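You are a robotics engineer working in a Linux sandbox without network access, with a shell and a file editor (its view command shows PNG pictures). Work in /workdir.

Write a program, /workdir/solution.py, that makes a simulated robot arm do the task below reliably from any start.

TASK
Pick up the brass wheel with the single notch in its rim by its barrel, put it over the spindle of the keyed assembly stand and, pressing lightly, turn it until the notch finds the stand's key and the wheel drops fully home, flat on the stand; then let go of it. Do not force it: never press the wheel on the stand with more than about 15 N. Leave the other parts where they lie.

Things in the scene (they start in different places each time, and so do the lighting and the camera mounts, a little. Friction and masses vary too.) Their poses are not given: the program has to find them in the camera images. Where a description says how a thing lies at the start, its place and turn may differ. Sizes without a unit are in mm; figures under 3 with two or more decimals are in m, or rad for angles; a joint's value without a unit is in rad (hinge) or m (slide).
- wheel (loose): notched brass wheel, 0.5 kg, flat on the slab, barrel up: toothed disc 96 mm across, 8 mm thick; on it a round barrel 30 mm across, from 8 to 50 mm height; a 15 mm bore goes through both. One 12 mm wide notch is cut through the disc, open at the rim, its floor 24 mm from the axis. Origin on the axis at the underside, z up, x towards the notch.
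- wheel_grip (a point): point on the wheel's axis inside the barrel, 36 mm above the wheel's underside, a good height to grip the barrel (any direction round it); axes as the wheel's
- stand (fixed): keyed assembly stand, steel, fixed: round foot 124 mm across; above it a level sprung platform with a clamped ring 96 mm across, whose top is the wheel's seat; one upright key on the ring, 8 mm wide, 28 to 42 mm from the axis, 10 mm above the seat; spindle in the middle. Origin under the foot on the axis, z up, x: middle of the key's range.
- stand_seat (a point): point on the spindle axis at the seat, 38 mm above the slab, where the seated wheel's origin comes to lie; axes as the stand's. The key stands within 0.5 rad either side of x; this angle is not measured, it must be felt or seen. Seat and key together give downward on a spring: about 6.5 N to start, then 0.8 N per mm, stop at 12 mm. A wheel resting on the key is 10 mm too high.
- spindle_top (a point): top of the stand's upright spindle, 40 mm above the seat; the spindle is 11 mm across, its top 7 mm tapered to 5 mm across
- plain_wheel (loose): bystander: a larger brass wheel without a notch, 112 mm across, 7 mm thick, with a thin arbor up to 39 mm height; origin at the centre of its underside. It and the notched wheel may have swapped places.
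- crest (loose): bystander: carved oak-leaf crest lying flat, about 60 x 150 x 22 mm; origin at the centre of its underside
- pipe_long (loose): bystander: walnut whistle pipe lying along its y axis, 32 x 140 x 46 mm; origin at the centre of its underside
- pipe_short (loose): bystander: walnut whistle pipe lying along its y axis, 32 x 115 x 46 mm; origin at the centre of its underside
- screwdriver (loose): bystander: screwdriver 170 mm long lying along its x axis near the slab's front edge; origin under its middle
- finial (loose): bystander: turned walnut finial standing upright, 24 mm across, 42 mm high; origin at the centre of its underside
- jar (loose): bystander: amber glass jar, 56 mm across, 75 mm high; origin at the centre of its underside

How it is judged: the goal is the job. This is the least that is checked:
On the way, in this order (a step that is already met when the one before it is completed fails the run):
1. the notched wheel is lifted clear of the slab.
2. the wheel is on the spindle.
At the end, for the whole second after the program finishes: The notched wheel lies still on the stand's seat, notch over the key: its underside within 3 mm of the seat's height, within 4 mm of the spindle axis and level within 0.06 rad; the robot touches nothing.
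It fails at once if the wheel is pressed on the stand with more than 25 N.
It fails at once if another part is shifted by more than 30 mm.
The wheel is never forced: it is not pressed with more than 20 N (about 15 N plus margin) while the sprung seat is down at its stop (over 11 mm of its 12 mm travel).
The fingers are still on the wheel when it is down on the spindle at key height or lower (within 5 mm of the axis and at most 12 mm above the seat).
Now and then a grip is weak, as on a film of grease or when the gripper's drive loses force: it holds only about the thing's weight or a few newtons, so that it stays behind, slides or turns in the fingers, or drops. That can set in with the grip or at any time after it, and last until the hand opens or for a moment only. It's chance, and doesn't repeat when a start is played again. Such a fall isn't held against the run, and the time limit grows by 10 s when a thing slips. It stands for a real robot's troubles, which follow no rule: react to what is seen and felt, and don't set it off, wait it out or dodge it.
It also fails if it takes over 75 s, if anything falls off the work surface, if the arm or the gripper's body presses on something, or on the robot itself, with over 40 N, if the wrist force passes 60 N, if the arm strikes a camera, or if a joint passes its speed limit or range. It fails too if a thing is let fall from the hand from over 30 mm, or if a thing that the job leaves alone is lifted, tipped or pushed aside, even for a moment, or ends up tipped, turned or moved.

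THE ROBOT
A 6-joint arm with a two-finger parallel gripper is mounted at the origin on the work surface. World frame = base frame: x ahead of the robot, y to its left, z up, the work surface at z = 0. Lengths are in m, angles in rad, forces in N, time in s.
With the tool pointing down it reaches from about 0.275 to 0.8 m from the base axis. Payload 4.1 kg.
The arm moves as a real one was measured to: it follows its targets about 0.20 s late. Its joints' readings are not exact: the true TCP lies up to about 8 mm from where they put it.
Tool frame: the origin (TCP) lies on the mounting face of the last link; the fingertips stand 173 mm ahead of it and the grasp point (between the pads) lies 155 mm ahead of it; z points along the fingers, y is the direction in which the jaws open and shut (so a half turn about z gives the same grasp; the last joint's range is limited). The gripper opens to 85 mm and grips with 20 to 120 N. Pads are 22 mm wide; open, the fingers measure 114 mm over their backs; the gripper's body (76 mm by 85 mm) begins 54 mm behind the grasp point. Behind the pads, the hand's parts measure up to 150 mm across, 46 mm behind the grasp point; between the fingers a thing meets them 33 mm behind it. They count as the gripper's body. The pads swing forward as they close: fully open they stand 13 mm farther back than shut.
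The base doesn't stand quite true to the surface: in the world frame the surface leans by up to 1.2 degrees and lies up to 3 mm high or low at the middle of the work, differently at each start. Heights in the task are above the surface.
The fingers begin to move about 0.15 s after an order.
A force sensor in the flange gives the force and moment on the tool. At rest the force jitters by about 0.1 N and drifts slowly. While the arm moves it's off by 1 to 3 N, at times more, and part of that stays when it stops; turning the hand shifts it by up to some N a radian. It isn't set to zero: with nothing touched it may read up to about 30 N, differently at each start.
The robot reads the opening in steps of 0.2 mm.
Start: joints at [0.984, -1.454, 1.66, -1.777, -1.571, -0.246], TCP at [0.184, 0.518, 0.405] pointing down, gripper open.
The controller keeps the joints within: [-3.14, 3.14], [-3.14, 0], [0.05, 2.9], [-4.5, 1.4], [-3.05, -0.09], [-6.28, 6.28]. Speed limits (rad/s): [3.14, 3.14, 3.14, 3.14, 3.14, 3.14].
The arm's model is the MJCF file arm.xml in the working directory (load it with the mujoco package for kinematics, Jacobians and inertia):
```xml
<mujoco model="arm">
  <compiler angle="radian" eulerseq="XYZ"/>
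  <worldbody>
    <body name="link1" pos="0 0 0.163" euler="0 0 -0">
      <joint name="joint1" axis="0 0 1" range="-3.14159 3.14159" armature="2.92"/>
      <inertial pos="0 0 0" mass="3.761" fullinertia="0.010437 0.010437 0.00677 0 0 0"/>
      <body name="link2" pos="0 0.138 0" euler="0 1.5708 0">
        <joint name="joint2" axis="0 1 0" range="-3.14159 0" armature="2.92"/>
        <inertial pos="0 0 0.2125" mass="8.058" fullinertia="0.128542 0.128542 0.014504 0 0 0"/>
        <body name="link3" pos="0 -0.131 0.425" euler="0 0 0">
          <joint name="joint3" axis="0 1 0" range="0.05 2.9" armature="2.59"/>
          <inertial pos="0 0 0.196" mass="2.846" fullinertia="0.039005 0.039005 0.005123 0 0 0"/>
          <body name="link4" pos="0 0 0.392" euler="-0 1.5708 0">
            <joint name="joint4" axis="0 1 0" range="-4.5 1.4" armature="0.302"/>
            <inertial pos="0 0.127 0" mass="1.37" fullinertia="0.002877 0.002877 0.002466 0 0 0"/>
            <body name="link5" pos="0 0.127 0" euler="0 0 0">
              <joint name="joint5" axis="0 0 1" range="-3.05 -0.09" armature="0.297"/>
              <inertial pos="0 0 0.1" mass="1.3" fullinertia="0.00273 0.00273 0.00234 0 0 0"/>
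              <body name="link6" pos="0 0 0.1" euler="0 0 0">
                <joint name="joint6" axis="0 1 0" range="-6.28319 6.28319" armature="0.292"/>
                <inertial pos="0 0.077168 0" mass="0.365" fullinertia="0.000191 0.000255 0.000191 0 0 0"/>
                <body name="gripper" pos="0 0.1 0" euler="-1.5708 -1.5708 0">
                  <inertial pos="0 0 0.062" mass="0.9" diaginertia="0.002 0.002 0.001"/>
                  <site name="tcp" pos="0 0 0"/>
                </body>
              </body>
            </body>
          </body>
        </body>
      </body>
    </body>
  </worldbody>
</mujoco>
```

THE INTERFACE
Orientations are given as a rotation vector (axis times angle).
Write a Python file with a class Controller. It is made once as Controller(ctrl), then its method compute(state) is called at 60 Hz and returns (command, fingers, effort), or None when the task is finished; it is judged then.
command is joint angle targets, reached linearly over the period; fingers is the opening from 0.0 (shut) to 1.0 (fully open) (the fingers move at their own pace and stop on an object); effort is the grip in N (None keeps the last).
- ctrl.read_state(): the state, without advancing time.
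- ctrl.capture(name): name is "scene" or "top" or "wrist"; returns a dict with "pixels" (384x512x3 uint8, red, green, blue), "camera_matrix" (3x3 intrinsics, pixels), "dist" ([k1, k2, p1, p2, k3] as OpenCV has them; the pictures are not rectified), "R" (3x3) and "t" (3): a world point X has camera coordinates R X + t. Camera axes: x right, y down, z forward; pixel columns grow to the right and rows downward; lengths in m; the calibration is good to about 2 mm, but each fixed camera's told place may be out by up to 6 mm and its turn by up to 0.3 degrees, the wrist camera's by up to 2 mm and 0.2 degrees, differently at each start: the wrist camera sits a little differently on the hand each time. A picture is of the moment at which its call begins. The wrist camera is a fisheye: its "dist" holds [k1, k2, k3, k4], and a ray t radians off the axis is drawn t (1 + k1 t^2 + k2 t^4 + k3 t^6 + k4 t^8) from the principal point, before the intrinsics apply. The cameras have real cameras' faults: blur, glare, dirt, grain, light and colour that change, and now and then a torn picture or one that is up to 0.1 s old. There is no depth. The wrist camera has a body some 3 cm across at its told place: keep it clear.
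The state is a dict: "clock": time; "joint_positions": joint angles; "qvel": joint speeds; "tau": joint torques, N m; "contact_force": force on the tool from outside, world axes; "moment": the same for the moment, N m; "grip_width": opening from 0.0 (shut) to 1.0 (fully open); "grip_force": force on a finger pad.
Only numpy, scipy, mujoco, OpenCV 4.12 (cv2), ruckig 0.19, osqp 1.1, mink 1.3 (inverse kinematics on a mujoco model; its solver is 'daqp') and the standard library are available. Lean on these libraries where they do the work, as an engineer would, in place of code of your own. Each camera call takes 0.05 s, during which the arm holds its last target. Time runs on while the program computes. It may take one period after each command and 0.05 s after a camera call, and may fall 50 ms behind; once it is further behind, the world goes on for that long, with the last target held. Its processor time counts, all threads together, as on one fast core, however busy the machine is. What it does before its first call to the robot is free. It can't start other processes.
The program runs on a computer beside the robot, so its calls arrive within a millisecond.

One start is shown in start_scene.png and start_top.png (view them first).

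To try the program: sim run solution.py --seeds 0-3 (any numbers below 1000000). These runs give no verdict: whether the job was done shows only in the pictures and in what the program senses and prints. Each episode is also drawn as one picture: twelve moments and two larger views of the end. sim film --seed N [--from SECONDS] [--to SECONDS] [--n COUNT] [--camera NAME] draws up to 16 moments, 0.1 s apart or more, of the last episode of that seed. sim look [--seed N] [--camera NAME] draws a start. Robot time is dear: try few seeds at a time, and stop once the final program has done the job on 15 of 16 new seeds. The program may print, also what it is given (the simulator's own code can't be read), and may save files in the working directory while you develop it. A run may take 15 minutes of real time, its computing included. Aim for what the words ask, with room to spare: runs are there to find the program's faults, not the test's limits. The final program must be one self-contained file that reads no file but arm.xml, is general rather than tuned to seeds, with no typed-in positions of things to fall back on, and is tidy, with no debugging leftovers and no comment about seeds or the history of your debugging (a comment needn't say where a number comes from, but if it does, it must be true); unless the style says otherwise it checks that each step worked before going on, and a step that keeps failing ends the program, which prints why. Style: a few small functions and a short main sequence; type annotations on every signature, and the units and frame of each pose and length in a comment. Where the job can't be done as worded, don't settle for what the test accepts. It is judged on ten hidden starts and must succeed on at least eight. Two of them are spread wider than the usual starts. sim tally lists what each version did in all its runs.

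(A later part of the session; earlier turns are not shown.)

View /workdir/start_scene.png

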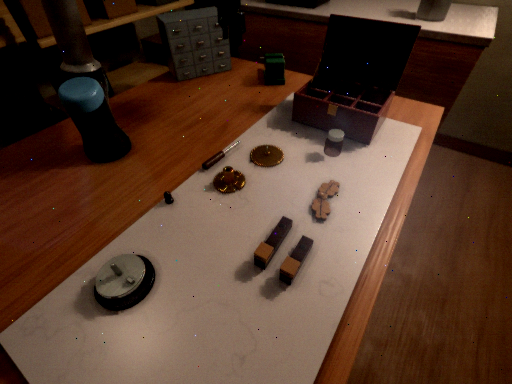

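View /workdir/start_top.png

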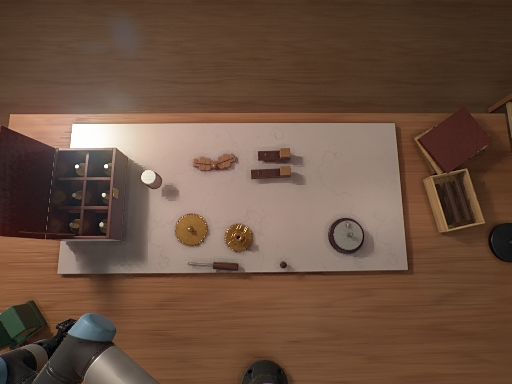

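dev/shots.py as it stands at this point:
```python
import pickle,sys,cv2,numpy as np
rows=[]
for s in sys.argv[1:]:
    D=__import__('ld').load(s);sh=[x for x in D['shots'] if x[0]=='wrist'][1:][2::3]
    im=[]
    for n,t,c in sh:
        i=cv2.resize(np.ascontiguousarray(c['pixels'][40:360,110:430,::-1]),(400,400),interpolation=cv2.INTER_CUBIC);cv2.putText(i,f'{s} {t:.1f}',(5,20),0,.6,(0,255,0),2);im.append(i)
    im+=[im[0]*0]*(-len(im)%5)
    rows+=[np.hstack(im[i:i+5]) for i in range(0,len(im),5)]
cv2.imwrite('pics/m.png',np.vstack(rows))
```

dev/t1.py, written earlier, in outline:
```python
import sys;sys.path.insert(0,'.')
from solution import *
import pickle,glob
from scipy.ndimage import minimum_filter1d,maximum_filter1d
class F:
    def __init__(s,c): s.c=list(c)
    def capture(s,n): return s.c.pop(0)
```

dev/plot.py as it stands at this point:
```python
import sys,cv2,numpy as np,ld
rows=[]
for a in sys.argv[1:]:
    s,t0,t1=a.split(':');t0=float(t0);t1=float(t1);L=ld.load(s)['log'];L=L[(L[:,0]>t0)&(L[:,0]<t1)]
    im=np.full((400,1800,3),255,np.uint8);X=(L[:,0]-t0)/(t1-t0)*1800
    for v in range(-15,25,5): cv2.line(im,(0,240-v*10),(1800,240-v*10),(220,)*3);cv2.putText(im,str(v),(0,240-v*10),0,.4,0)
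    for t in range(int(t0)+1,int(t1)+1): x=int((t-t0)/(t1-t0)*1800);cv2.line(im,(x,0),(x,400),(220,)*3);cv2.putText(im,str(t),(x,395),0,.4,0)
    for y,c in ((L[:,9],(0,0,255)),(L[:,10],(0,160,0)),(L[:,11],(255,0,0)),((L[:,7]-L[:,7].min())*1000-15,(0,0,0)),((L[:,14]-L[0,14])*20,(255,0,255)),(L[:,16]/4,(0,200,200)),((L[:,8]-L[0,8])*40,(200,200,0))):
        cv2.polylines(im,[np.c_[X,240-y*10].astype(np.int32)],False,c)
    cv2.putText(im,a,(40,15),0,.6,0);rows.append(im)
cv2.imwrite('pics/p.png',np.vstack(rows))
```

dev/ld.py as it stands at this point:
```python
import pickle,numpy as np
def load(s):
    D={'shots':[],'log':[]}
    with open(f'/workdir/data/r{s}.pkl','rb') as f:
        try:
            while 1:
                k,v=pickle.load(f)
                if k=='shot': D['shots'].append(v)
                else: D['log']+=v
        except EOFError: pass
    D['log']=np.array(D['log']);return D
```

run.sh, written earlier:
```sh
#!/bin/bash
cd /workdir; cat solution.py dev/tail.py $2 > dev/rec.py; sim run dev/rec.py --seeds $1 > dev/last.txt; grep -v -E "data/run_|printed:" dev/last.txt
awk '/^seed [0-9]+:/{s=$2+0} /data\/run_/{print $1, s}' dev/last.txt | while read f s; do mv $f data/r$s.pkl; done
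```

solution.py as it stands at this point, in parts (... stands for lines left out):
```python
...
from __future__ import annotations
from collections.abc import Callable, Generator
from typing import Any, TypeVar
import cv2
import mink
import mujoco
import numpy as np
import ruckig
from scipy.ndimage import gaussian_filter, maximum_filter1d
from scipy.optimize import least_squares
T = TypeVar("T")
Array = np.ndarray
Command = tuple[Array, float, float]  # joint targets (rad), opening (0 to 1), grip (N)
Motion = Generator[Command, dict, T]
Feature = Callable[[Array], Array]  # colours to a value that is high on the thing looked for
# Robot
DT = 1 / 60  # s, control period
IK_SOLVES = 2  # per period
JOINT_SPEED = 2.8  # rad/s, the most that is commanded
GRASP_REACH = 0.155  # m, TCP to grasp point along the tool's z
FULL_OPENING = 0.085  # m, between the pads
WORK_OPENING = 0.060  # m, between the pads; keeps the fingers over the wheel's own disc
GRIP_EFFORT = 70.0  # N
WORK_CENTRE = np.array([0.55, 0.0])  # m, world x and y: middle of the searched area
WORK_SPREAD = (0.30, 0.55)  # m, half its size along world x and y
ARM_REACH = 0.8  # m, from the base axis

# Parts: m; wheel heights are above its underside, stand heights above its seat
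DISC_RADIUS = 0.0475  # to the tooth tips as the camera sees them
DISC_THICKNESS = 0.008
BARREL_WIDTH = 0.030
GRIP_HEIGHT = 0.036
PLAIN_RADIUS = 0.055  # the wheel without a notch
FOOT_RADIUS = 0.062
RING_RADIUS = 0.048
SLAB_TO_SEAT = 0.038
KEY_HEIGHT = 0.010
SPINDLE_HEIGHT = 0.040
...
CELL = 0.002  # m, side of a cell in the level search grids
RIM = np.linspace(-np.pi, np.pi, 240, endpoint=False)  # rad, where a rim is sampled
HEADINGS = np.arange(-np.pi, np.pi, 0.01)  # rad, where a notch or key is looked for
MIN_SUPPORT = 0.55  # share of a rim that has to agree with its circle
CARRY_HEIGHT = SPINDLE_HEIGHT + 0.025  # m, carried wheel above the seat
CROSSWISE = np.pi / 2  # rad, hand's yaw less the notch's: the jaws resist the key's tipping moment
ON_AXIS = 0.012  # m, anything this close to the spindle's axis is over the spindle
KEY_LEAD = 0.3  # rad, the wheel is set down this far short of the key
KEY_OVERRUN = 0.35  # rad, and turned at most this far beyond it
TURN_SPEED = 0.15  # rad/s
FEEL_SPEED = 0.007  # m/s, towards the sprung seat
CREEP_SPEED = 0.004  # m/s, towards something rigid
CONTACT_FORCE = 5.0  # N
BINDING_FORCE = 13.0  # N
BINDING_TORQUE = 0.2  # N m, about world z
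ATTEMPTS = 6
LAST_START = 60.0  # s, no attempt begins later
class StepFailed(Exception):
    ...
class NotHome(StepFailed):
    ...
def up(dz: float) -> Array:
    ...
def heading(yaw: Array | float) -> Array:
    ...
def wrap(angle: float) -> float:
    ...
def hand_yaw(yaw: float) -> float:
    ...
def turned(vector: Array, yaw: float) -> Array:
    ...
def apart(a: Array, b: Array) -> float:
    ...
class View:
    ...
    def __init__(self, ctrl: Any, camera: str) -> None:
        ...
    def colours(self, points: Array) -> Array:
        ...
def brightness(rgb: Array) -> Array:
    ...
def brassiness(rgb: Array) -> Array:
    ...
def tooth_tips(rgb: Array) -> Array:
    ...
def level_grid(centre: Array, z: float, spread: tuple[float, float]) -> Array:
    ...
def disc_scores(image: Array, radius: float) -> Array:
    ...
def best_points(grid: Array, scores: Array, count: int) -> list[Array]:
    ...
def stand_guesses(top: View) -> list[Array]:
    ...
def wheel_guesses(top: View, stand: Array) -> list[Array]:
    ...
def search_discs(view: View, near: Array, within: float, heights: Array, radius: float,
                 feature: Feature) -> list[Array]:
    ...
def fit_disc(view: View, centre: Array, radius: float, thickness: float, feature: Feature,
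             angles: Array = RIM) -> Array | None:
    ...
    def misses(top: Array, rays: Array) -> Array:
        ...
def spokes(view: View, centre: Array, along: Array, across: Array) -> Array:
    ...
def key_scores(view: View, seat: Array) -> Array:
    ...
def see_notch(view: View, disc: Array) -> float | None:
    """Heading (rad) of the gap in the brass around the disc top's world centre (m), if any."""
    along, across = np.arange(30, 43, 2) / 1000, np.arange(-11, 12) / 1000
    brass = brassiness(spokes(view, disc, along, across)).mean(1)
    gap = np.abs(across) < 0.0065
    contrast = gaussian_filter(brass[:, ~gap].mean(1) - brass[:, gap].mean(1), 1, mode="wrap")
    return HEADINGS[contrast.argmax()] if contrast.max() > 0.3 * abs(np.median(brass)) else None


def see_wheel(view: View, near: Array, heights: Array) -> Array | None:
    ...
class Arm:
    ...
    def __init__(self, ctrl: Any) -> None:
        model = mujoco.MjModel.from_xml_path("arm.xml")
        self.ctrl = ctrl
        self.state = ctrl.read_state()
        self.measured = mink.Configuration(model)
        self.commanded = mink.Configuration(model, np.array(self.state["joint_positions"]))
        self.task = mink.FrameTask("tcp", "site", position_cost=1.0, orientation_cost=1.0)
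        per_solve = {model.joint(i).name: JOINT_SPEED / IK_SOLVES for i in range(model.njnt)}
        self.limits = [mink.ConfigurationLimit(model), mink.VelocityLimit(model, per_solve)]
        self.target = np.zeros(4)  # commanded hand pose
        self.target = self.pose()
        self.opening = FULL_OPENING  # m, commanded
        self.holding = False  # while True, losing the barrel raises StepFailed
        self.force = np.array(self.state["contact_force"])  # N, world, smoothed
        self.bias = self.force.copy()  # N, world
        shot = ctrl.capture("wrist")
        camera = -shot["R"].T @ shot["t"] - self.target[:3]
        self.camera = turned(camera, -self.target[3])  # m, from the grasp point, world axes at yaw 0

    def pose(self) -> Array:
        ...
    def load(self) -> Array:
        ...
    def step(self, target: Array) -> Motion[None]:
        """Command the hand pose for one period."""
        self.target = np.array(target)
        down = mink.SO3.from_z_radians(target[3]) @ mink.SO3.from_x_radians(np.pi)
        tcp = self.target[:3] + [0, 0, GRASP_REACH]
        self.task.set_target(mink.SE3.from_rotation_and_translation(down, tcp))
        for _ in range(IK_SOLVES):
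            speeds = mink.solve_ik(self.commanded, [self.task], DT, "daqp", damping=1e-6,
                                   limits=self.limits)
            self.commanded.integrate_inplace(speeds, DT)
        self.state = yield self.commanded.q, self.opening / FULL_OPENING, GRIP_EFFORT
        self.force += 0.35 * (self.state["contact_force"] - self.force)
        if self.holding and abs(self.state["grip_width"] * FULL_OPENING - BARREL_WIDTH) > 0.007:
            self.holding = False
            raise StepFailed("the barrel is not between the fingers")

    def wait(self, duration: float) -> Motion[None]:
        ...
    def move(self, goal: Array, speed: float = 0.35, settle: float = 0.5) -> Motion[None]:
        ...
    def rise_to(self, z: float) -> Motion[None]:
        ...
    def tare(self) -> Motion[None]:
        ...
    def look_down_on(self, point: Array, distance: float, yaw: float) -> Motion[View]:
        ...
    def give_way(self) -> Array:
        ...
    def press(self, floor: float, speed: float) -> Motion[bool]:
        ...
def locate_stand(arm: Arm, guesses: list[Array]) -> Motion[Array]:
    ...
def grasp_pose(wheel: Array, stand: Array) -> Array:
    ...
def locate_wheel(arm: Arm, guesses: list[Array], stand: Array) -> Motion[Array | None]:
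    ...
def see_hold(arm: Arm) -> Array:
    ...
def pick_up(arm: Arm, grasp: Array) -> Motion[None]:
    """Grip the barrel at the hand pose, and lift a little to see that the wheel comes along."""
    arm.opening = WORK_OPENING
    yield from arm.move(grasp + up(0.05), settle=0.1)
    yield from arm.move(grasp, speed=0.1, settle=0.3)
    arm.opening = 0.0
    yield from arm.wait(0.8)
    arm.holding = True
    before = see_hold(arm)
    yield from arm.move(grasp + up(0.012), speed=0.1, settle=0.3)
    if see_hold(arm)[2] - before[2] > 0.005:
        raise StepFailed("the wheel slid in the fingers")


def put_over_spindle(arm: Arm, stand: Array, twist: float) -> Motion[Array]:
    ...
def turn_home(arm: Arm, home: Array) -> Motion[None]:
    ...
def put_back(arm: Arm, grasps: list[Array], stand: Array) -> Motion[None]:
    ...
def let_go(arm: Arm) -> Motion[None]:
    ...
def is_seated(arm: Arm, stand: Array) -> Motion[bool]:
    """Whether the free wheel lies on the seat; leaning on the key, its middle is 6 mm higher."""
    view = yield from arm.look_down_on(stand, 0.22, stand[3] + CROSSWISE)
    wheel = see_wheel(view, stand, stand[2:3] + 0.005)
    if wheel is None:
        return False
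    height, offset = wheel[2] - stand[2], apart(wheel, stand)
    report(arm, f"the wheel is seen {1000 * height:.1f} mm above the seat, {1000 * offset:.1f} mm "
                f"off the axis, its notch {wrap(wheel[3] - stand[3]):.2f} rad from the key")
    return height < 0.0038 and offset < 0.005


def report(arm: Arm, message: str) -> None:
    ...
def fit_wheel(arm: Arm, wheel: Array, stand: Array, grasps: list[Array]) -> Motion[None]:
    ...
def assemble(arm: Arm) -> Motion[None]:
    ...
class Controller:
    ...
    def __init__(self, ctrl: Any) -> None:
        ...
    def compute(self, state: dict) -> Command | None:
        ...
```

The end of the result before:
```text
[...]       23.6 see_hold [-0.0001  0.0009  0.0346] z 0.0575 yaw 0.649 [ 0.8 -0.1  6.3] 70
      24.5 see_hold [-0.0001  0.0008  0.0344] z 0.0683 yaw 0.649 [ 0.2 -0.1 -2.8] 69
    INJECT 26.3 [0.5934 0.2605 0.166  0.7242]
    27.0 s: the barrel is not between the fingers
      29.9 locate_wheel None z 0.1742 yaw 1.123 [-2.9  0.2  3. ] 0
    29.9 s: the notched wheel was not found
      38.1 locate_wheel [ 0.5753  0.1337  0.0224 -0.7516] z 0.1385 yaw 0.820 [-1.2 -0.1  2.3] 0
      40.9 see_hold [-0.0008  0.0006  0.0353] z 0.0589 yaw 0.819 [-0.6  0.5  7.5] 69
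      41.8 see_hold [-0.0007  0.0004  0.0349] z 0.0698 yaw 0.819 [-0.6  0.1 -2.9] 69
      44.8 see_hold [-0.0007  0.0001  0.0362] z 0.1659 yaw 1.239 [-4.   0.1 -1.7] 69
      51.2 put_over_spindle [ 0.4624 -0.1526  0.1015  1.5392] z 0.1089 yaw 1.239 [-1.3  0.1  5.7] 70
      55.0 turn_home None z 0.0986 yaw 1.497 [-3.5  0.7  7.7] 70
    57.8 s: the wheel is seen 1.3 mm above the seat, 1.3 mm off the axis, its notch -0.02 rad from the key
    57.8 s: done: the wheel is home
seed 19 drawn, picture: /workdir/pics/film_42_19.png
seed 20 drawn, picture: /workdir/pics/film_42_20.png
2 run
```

```bash
cd /workdir; python dev/shots.py 19 20; cat > dev/t4.py <<'E'
from t1 import *
import solution as S
np.set_printoptions(precision=2)
for s in map(int,sys.argv[1:]):
    V=list(views(s));o=[]
    def stats(v,d):
        b=brassiness(spokes(v,d,np.arange(30,43,2)/1000,np.arange(-11,12)/1000)).mean(1);gap=abs(np.arange(-11,12))<6.5
        c=gaussian_filter(b[:,~gap].mean(1)-b[:,gap].mean(1),1,mode='wrap')
        out=np.median(brassiness(spokes(v,d,np.arange(66,80,4)/1000,np.zeros(1))))
        return np.array([np.median(b),out,c.max()])
    v=V[1][1];seat=search_discs(v,v.origin,.05,np.arange(.04,.09,.01),.048,brightness)[0];seat=fit_disc(v,seat,.048,0,brightness)
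    o.append(stats(v,seat))
    for i in (2,3,-1):
        w=see_wheel(V[i][1],V[i][1].origin,np.arange(.015,.08,.01));o.append(stats(V[i][1],w[:3]+[0,0,.008]) if w is not None else None)
    print(s,*o)
E
python dev/t4.py $(seq 1 20)
```

View /workdir/pics/m.png

```text
1 [-0.05 -0.02  0.01] [ 0.32 -0.01  0.29] [ 0.31 -0.02  0.28] [ 0.31 -0.02  0.3 ]
2 [-0.01  0.02  0.02] [0.32 0.03 0.26] [0.24 0.02 0.27] [0.32 0.02 0.25]
3 [-0.07 -0.04  0.02] [ 0.34 -0.04  0.28] [ 0.34 -0.04  0.3 ] [ 0.33 -0.04  0.32]
4 [-0.05  0.05  0.02] [0.4  0.06 0.25] [0.4  0.05 0.27] [0.4  0.05 0.37]
5 [-0.07 -0.    0.02] [0.36 0.   0.27] [0.36 0.   0.27] [0.36 0.   0.34]
6 [-0.09 -0.04  0.02] [ 0.28 -0.03  0.24] [ 0.24 -0.03  0.24] [ 0.28 -0.04  0.32]
7 [-0.09 -0.07  0.01] [ 0.32 -0.05  0.24] [ 0.32 -0.06  0.27] [ 0.31 -0.07  0.32]
8 [-0.08 -0.01  0.02] [ 0.33 -0.01  0.25] [ 0.34 -0.01  0.26] [ 0.34 -0.01  0.35]
9 [-0.06 -0.02  0.02] [ 0.28 -0.02  0.26] [ 0.16 -0.02  0.15] [ 0.26 -0.02  0.23]
10 [-0.07  0.    0.02] [0.38 0.   0.32] [0.38 0.   0.32] [0.39 0.   0.36]
11 [-0.02  0.01  0.02] [0.39 0.01 0.27] [0.37 0.01 0.21] [0.39 0.01 0.33]
12 [-0.03 -0.03  0.02] [ 0.33 -0.02  0.24] [ 0.33 -0.02  0.25] [ 0.32 -0.03  0.29]
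13 [-0.01  0.01  0.02] [0.38 0.01 0.28] [0.37 0.01 0.28] [0.37 0.01 0.31]
14 [-0.09 -0.06  0.01] [ 0.33 -0.06  0.28] [ 0.33 -0.06  0.28] [ 0.32 -0.06  0.34]
15 [-0.13 -0.08  0.02] [ 0.3  -0.07  0.27] [ 0.29 -0.07  0.29] [ 0.3  -0.08  0.35]
16 [-0.04 -0.05  0.01] [ 0.34 -0.04  0.3 ] [ 0.34 -0.04  0.3 ] [ 0.34 -0.04  0.31]
17 [0.06 0.11 0.01] [0.42 0.11 0.26] [0.41 0.11 0.24] [0.42 0.11 0.29]
18 [-0.02  0.02  0.03] [0.34 0.03 0.21] [0.32 0.03 0.21] [0.3  0.02 0.26]
19 [-0.01  0.02  0.02] [0.34 0.02 0.25] [0.34 0.02 0.26] [-0.01  0.02  0.02]
20 [-0.08 -0.03  0.03] [ 0.33 -0.03  0.29] [ 0.34 -0.03  0.3 ] [ 0.33 -0.03  0.33]
```

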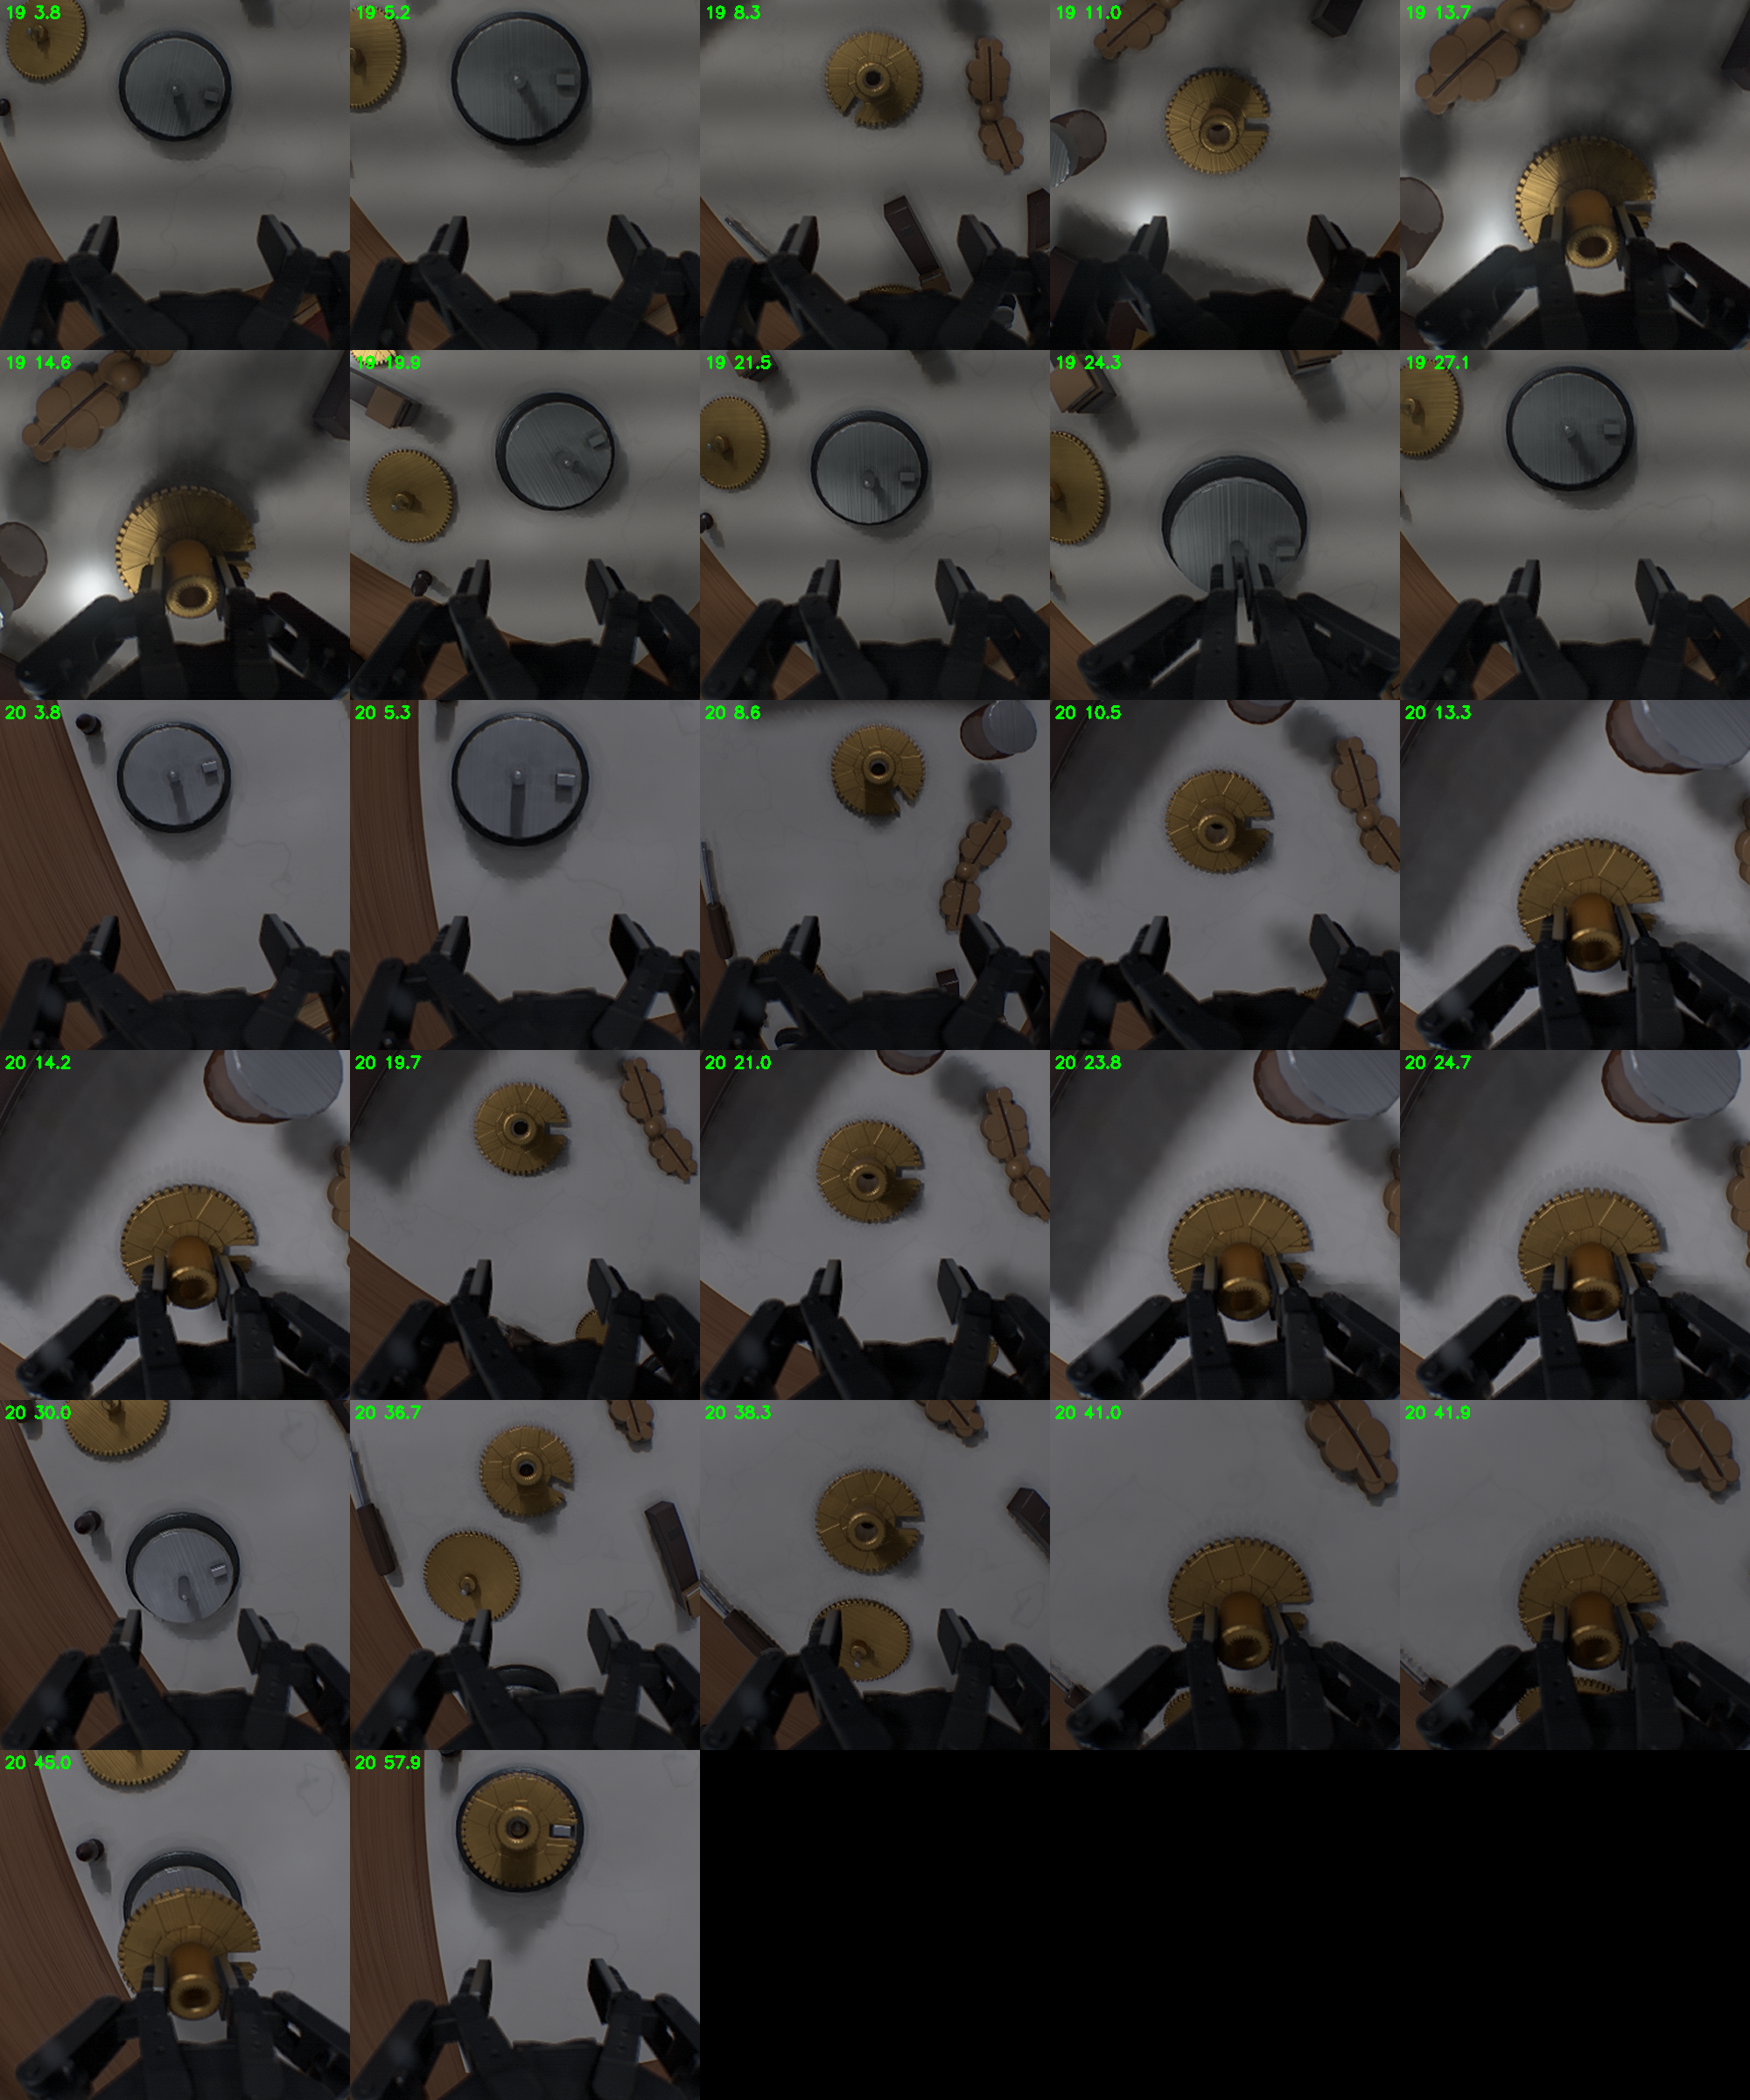

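```bash
cd /workdir; python - <<'E'
s=open('solution.py').read()
def rep(a,b):
    global s
    assert s.count(a)==1,(a,s.count(a));s=s.replace(a,b)
rep("    return HEADINGS[contrast.argmax()] if contrast.max() > 0.3 * abs(np.median(brass)) else None","    clear = contrast.max() > max(0.08, 0.3 * np.median(brass))\n    return HEADINGS[contrast.argmax()] if clear else None")
rep("return height < 0.0038 and","return abs(height) < 0.0037 and")
rep("GRIP_EFFORT = 70.0  # N\n","CLOSING_EFFORT = 30.0  # N, while the wheel still rests on something\nGRIP_EFFORT = 70.0  # N\n")
rep("        self.holding = False  # while","        self.effort = CLOSING_EFFORT  # N, commanded\n        self.holding = False  # while")
rep("self.opening / FULL_OPENING, GRIP_EFFORT","self.opening / FULL_OPENING, self.effort")
rep('''    arm.opening = 0.0
    yield from arm.wait(0.8)
    arm.holding = True
    before = see_hold(arm)
    yield from arm.move(grasp + up(0.012), speed=0.1, settle=0.3)
''','''    arm.opening, arm.effort = 0.0, CLOSING_EFFORT
    yield from arm.wait(0.8)
    arm.holding = True
    before = see_hold(arm)
    yield from arm.move(grasp + up(0.012), speed=0.1, settle=0.0)
    arm.effort = GRIP_EFFORT
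    yield from arm.wait(0.4)
''')
rep('''        raise StepFailed("the wheel slid in the fingers")
''','''        raise StepFailed("the wheel slid in the fingers")
    if arm.state["grip_force"] < 0.5 * GRIP_EFFORT:
        raise StepFailed("the grip is weak")
''')
open('solution.py','w').write(s)
E
dev/run.sh 17-18 dev/inj_key.py; dev/run.sh 19 dev/inj_carry.py; python dev/plot.py 17:34:52 18:34:52 18:11:17
```

View /workdir/pics/p.png

```text
seed 17: ran (52.8 s, 0.72 s of it while the program computed)
  peaks (forces smoothed over 0.04 s; joint_speed as a share of its limit): {'wrist_N': 13.75, 'joint_speed': 0.47}
      5.7 locate_stand [ 0.5968 -0.3698  0.0618 -0.4116] z 0.1415 yaw 1.159 [-0.   0.   0.6] 0
      11.8 locate_wheel [0.5178 0.2323 0.0287 1.3084] z 0.1464 yaw 2.879 [-2.2 -4.   0.4] 0
      14.7 see_hold [ 0.0005 -0.0005  0.0354] z 0.0650 yaw 2.879 [-2.6 -3.7  3.8] 29
      15.7 see_hold [ 0.0007 -0.0004  0.0354] z 0.0761 yaw 2.879 [-2.2 -3.5 -5.4] 73
      19.6 see_hold [-0.0008 -0.0005  0.0358] z 0.1621 yaw 0.859 [ 1.   0.7 -5.1] 74
      26.0 put_over_spindle [ 0.596  -0.3703  0.0975  1.1592] z 0.1046 yaw 0.859 [-1.   0.1  5.3] 74
    INJECT 26.2 [ 0.596  -0.3703  0.1039  0.8592]
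    28.2 s: the wheel would not turn further
    30.9 s: the wheel is seen 5.5 mm above the seat, 2.2 mm off the axis, its notch -0.32 rad from the key
      33.5 locate_wheel [ 0.5992 -0.3705  0.0656 -0.7416] z 0.1847 yaw 1.159 [-1.  -0.8  5.1] 0
      36.3 see_hold [-0.0025  0.0003  0.0436] z 0.1079 yaw 1.159 [-11.6   4.1  12.1] 31
      37.2 see_hold [-0.0023  0.0005  0.0436] z 0.1186 yaw 1.159 [-6.4  1.3 -1.3] 70
      39.0 see_hold [-0.0026  0.0005  0.0449] z 0.1621 yaw 1.189 [-1.4  0.4 -0.7] 71
      45.6 put_over_spindle [ 0.5942 -0.3693  0.1067  1.4892] z 0.1124 yaw 1.189 [-1.   0.2  5.1] 72
      48.6 turn_home None z 0.1062 yaw 1.424 [-0.9  0.5  7.2] 70
    51.4 s: the wheel is seen 0.7 mm above the seat, 0.7 mm off the axis, its notch -0.02 rad from the key
    51.4 s: done: the wheel is home
seed 18: ran (42.82 s, 0.62 s of it while the program computed)
  peaks (forces smoothed over 0.04 s; joint_speed as a share of its limit): {'wrist_N': 6.2, 'joint_speed': 0.55}
      5.7 locate_stand [ 0.4668 -0.3048  0.063   0.1584] z 0.1427 yaw 1.709 [-0.3 -2.4  0.1] 0
      11.8 locate_wheel [ 0.542   0.2898  0.0269 -1.8016] z 0.1430 yaw -0.240 [4.3 1.  0.2] 0
      14.7 see_hold [0.0008 0.     0.0351] z 0.0632 yaw -0.231 [4.4 1.8 2.4] 30
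      15.6 see_hold [0.0006 0.0004 0.0381] z 0.0743 yaw -0.231 [ 4.3  1.3 -5.3] 74
      19.5 see_hold [-0.0002  0.0004  0.04  ] z 0.1636 yaw 1.429 [ 0.1 -1.  -4.7] 74
      25.8 put_over_spindle [ 0.4666 -0.3044  0.103   1.7292] z 0.1114 yaw 1.429 [-1.   0.7  5.1] 75
    INJECT 26.0 [ 0.4666 -0.3044  0.1105  1.4292]
    28.8 s: the wheel would not turn further
    31.5 s: the wheel is seen 5.5 mm above the seat, 1.8 mm off the axis, its notch -0.14 rad from the key
      34.1 locate_wheel [ 0.4687 -0.3037  0.0687 -0.0116] z 0.1858 yaw 1.729 [-0.9 -1.3  4.7] 0
      36.9 see_hold [-0.001  -0.0023  0.0456] z 0.1092 yaw 1.729 [-2.5 -2.3  6.7] 26
      37.8 see_hold [-0.0012 -0.0017  0.0561] z 0.1208 yaw 1.729 [-1.2 -1.7  2.2] 26
    37.8 s: the wheel slid in the fingers
      38.6 put_back None z 0.1192 yaw 1.729 [-0.9  1.   5.1] 26
    41.4 s: the wheel is seen 1.2 mm above the seat, 1.6 mm off the axis, its notch -0.01 rad from the key
    41.4 s: done: the wheel is home
seed 17 drawn, picture: /workdir/pics/film_44_17.png
seed 18 drawn, picture: /workdir/pics/film_44_18.png
2 run
seed 19: ran (50.58 s, 0.89 s of it while the program computed)
  peaks (forces smoothed over 0.04 s; joint_speed as a share of its limit): {'wrist_N': 5.64, 'joint_speed': 0.65}
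      5.0 locate_stand [ 0.6144 -0.1641  0.0637 -0.5616] z 0.1430 yaw 1.009 [ 0.5  0.1 -0. ] 0
      10.9 locate_wheel [ 0.6444  0.2617  0.0284 -2.6916] z 0.1446 yaw -1.140 [-0.  -2.1 -0.8] 0
      13.7 see_hold [-0.0016 -0.0007  0.0376] z 0.0648 yaw -1.121 [-0.  -1.7  2.9] 30
      14.7 see_hold [-0.0017 -0.0004  0.0387] z 0.0758 yaw -1.121 [ 0.1 -2.5 -5.1] 73
    INJECT 16.4 [ 0.6403  0.1974  0.1643 -0.8432]
    17.2 s: the barrel is not between the fingers
      19.9 locate_wheel None z 0.1727 yaw 0.514 [ 1.2 -0.3  0.1] 0
    19.9 s: the notched wheel was not found
      29.2 locate_wheel [ 0.6571  0.0864  0.026  -1.9316] z 0.1420 yaw -0.370 [ 0.9 -2.1 -0.7] 0
      32.0 see_hold [ 0.0008 -0.0019  0.0354] z 0.0623 yaw -0.361 [ 0.8 -1.3  2.7] 30
      33.0 see_hold [ 0.0009 -0.0019  0.0362] z 0.0734 yaw -0.361 [ 0.6 -1.2 -5.1] 73
      35.9 see_hold [ 0.0019 -0.0002  0.037 ] z 0.1643 yaw 0.709 [ 1.2  0.2 -4.9] 74
      42.3 put_over_spindle [ 0.6163 -0.1642  0.1007  1.0092] z 0.1080 yaw 0.709 [-0.7  1.2  5.1] 74
      46.4 turn_home None z 0.0975 yaw 1.012 [-3.   2.9  7.9] 74
    49.1 s: the wheel is seen 0.2 mm above the seat, 1.9 mm off the axis, its notch -0.01 rad from the key
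    49.1 s: done: the wheel is home
seed 19 drawn, picture: /workdir/pics/film_45_19.png
1 run
```

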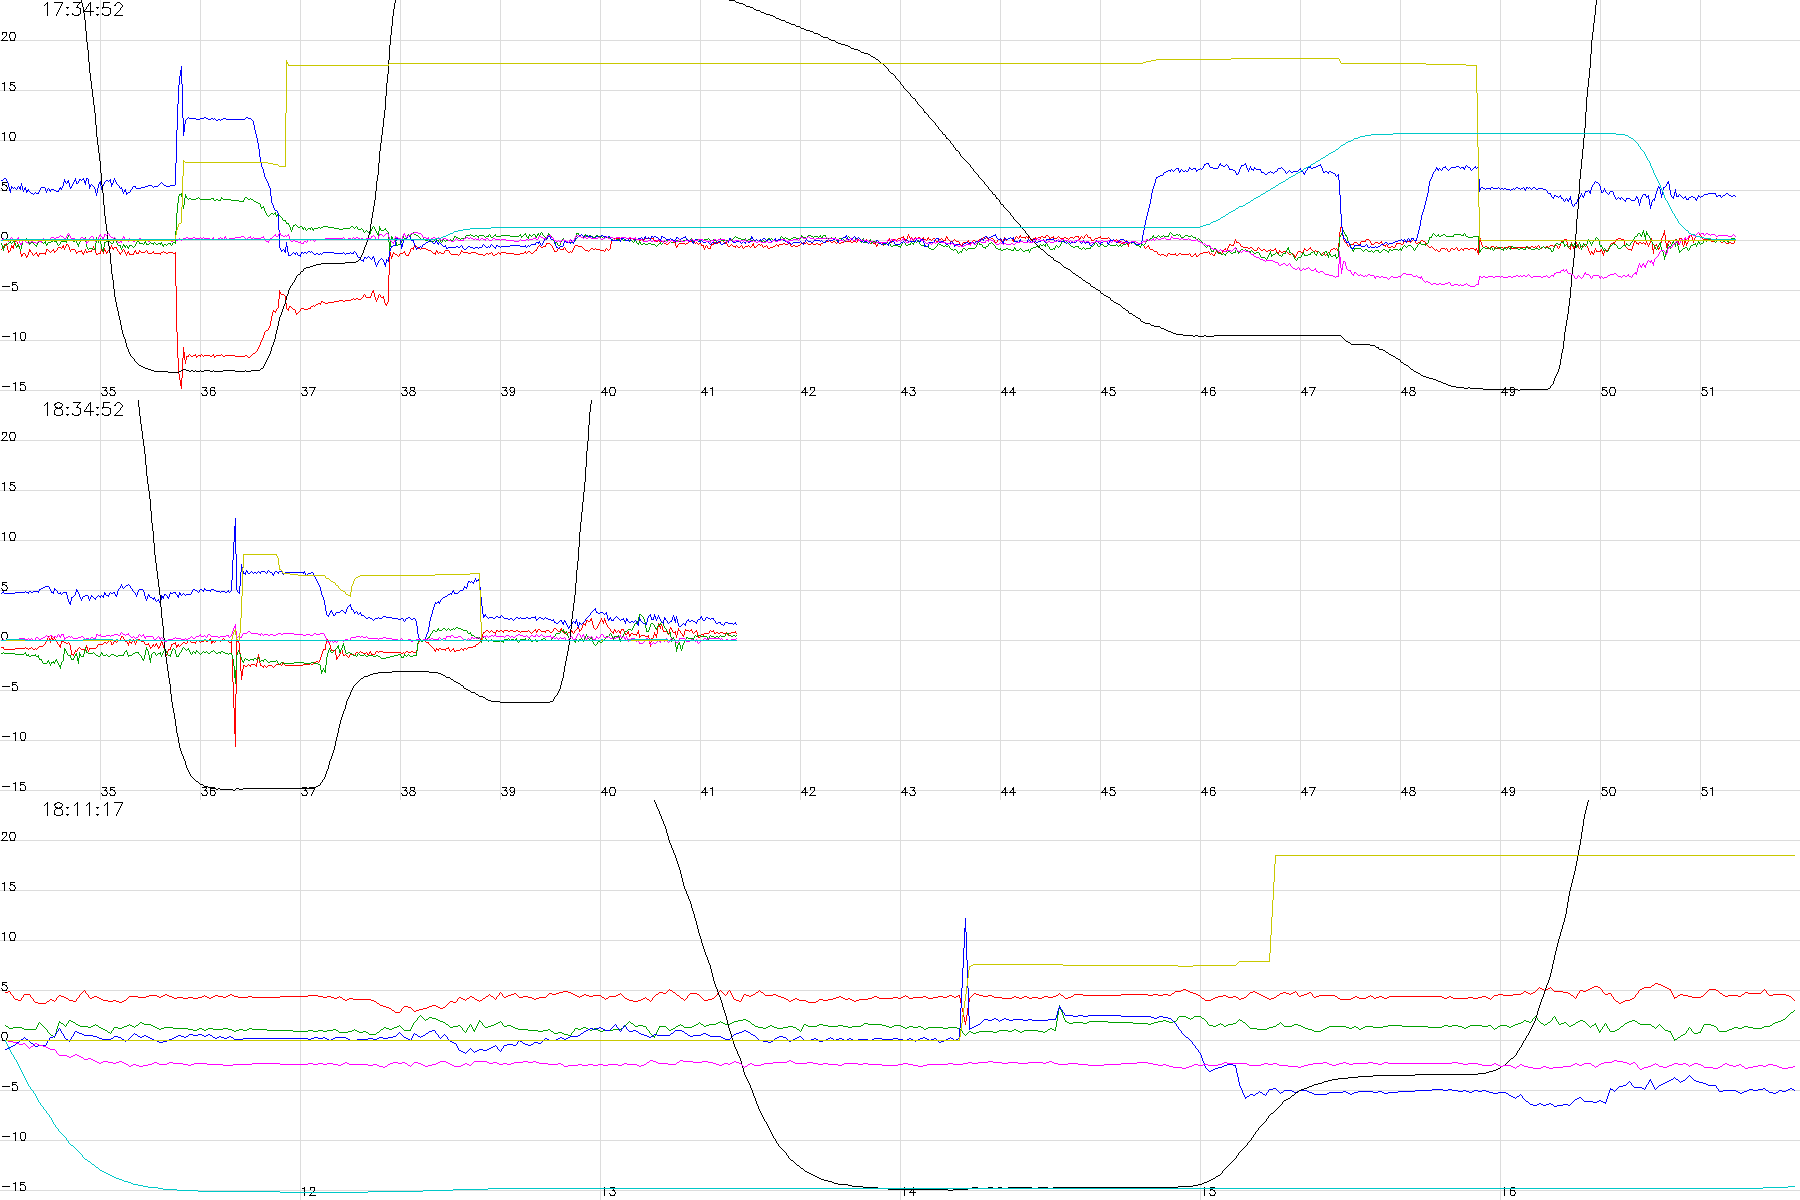

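```bash
cd /workdir; cat > dev/t5.py <<'E'
import ld,numpy as np
for s in range(1,21):
    L=ld.load(s)['log'];d=np.r_[0,np.diff(L[:,4])];m=abs(d-0.15/60)<1e-7;i=np.flatnonzero(m)
    for seg in np.split(i,np.flatnonzero(np.diff(i)>1)+1):
        if len(seg)<10: continue
        z=L[seg,14];ref=z[0];hp=[]
        for v in z: hp.append(abs(v-ref));ref+=0.04*(v-ref)
        print(s,'t%.1f turn %.2f drift %.2f hp %.3f lat %.1f fz %.1f..%.1f'%(L[seg[0],0],len(seg)*.0025,abs(z-z[0]).max(),max(hp),np.linalg.norm(L[seg,9:11],axis=1).max(),L[seg[:-5],11].min(),L[seg,11].max()))
E
cd dev; python t5.py
```

```text
1 t32.1 turn 0.21 drift 0.07 hp 0.058 lat 2.1 fz 7.1..8.2
2 t25.6 turn 0.21 drift 0.08 hp 0.053 lat 2.9 fz 6.6..7.9
3 t24.7 turn 0.25 drift 0.09 hp 0.063 lat 2.2 fz 5.8..7.2
4 t25.4 turn 0.22 drift 0.08 hp 0.056 lat 2.3 fz 6.3..7.8
5 t23.0 turn 0.17 drift 0.10 hp 0.078 lat 2.5 fz 6.6..8.1
6 t25.5 turn 0.17 drift 0.09 hp 0.076 lat 1.8 fz 6.1..7.5
7 t25.3 turn 0.24 drift 0.03 hp 0.023 lat 2.1 fz 6.9..8.9
8 t24.6 turn 0.16 drift 0.08 hp 0.056 lat 2.6 fz 6.9..8.0
9 t24.1 turn 0.19 drift 0.13 hp 0.064 lat 1.8 fz 6.8..7.9
10 t25.6 turn 0.20 drift 0.10 hp 0.071 lat 2.0 fz 6.6..7.5
11 t23.4 turn 0.22 drift 0.07 hp 0.045 lat 2.9 fz 6.7..7.8
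12 t22.9 turn 0.17 drift 0.14 hp 0.060 lat 2.6 fz 6.8..8.1
13 t24.7 turn 0.07 drift 0.03 hp 0.032 lat 2.6 fz 1.6..7.2
13 t25.7 turn 0.44 drift 0.39 hp 0.087 lat 3.3 fz 3.4..8.1
13 t45.5 turn 0.18 drift 0.14 hp 0.086 lat 3.0 fz 7.1..8.1
14 t35.6 turn 0.19 drift 0.11 hp 0.081 lat 1.4 fz 6.4..7.9
15 t41.5 turn 0.29 drift 0.05 hp 0.039 lat 3.6 fz 6.3..9.2
16 t47.0 turn 0.23 drift 0.15 hp 0.092 lat 4.3 fz 6.8..8.4
17 t26.3 turn 0.28 drift 0.19 hp 0.070 lat 3.7 fz 3.0..7.1
17 t45.9 turn 0.24 drift 0.19 hp 0.078 lat 2.6 fz 6.5..7.7
18 t26.1 turn 0.06 drift 0.03 hp 0.028 lat 2.7 fz 3.1..7.4
18 t27.1 turn 0.25 drift 0.15 hp 0.059 lat 6.5 fz 5.4..7.9
19 t42.6 turn 0.30 drift 0.11 hp 0.060 lat 2.8 fz 6.7..8.1
20 t51.5 turn 0.26 drift 0.17 hp 0.062 lat 3.1 fz 6.8..8.3
```

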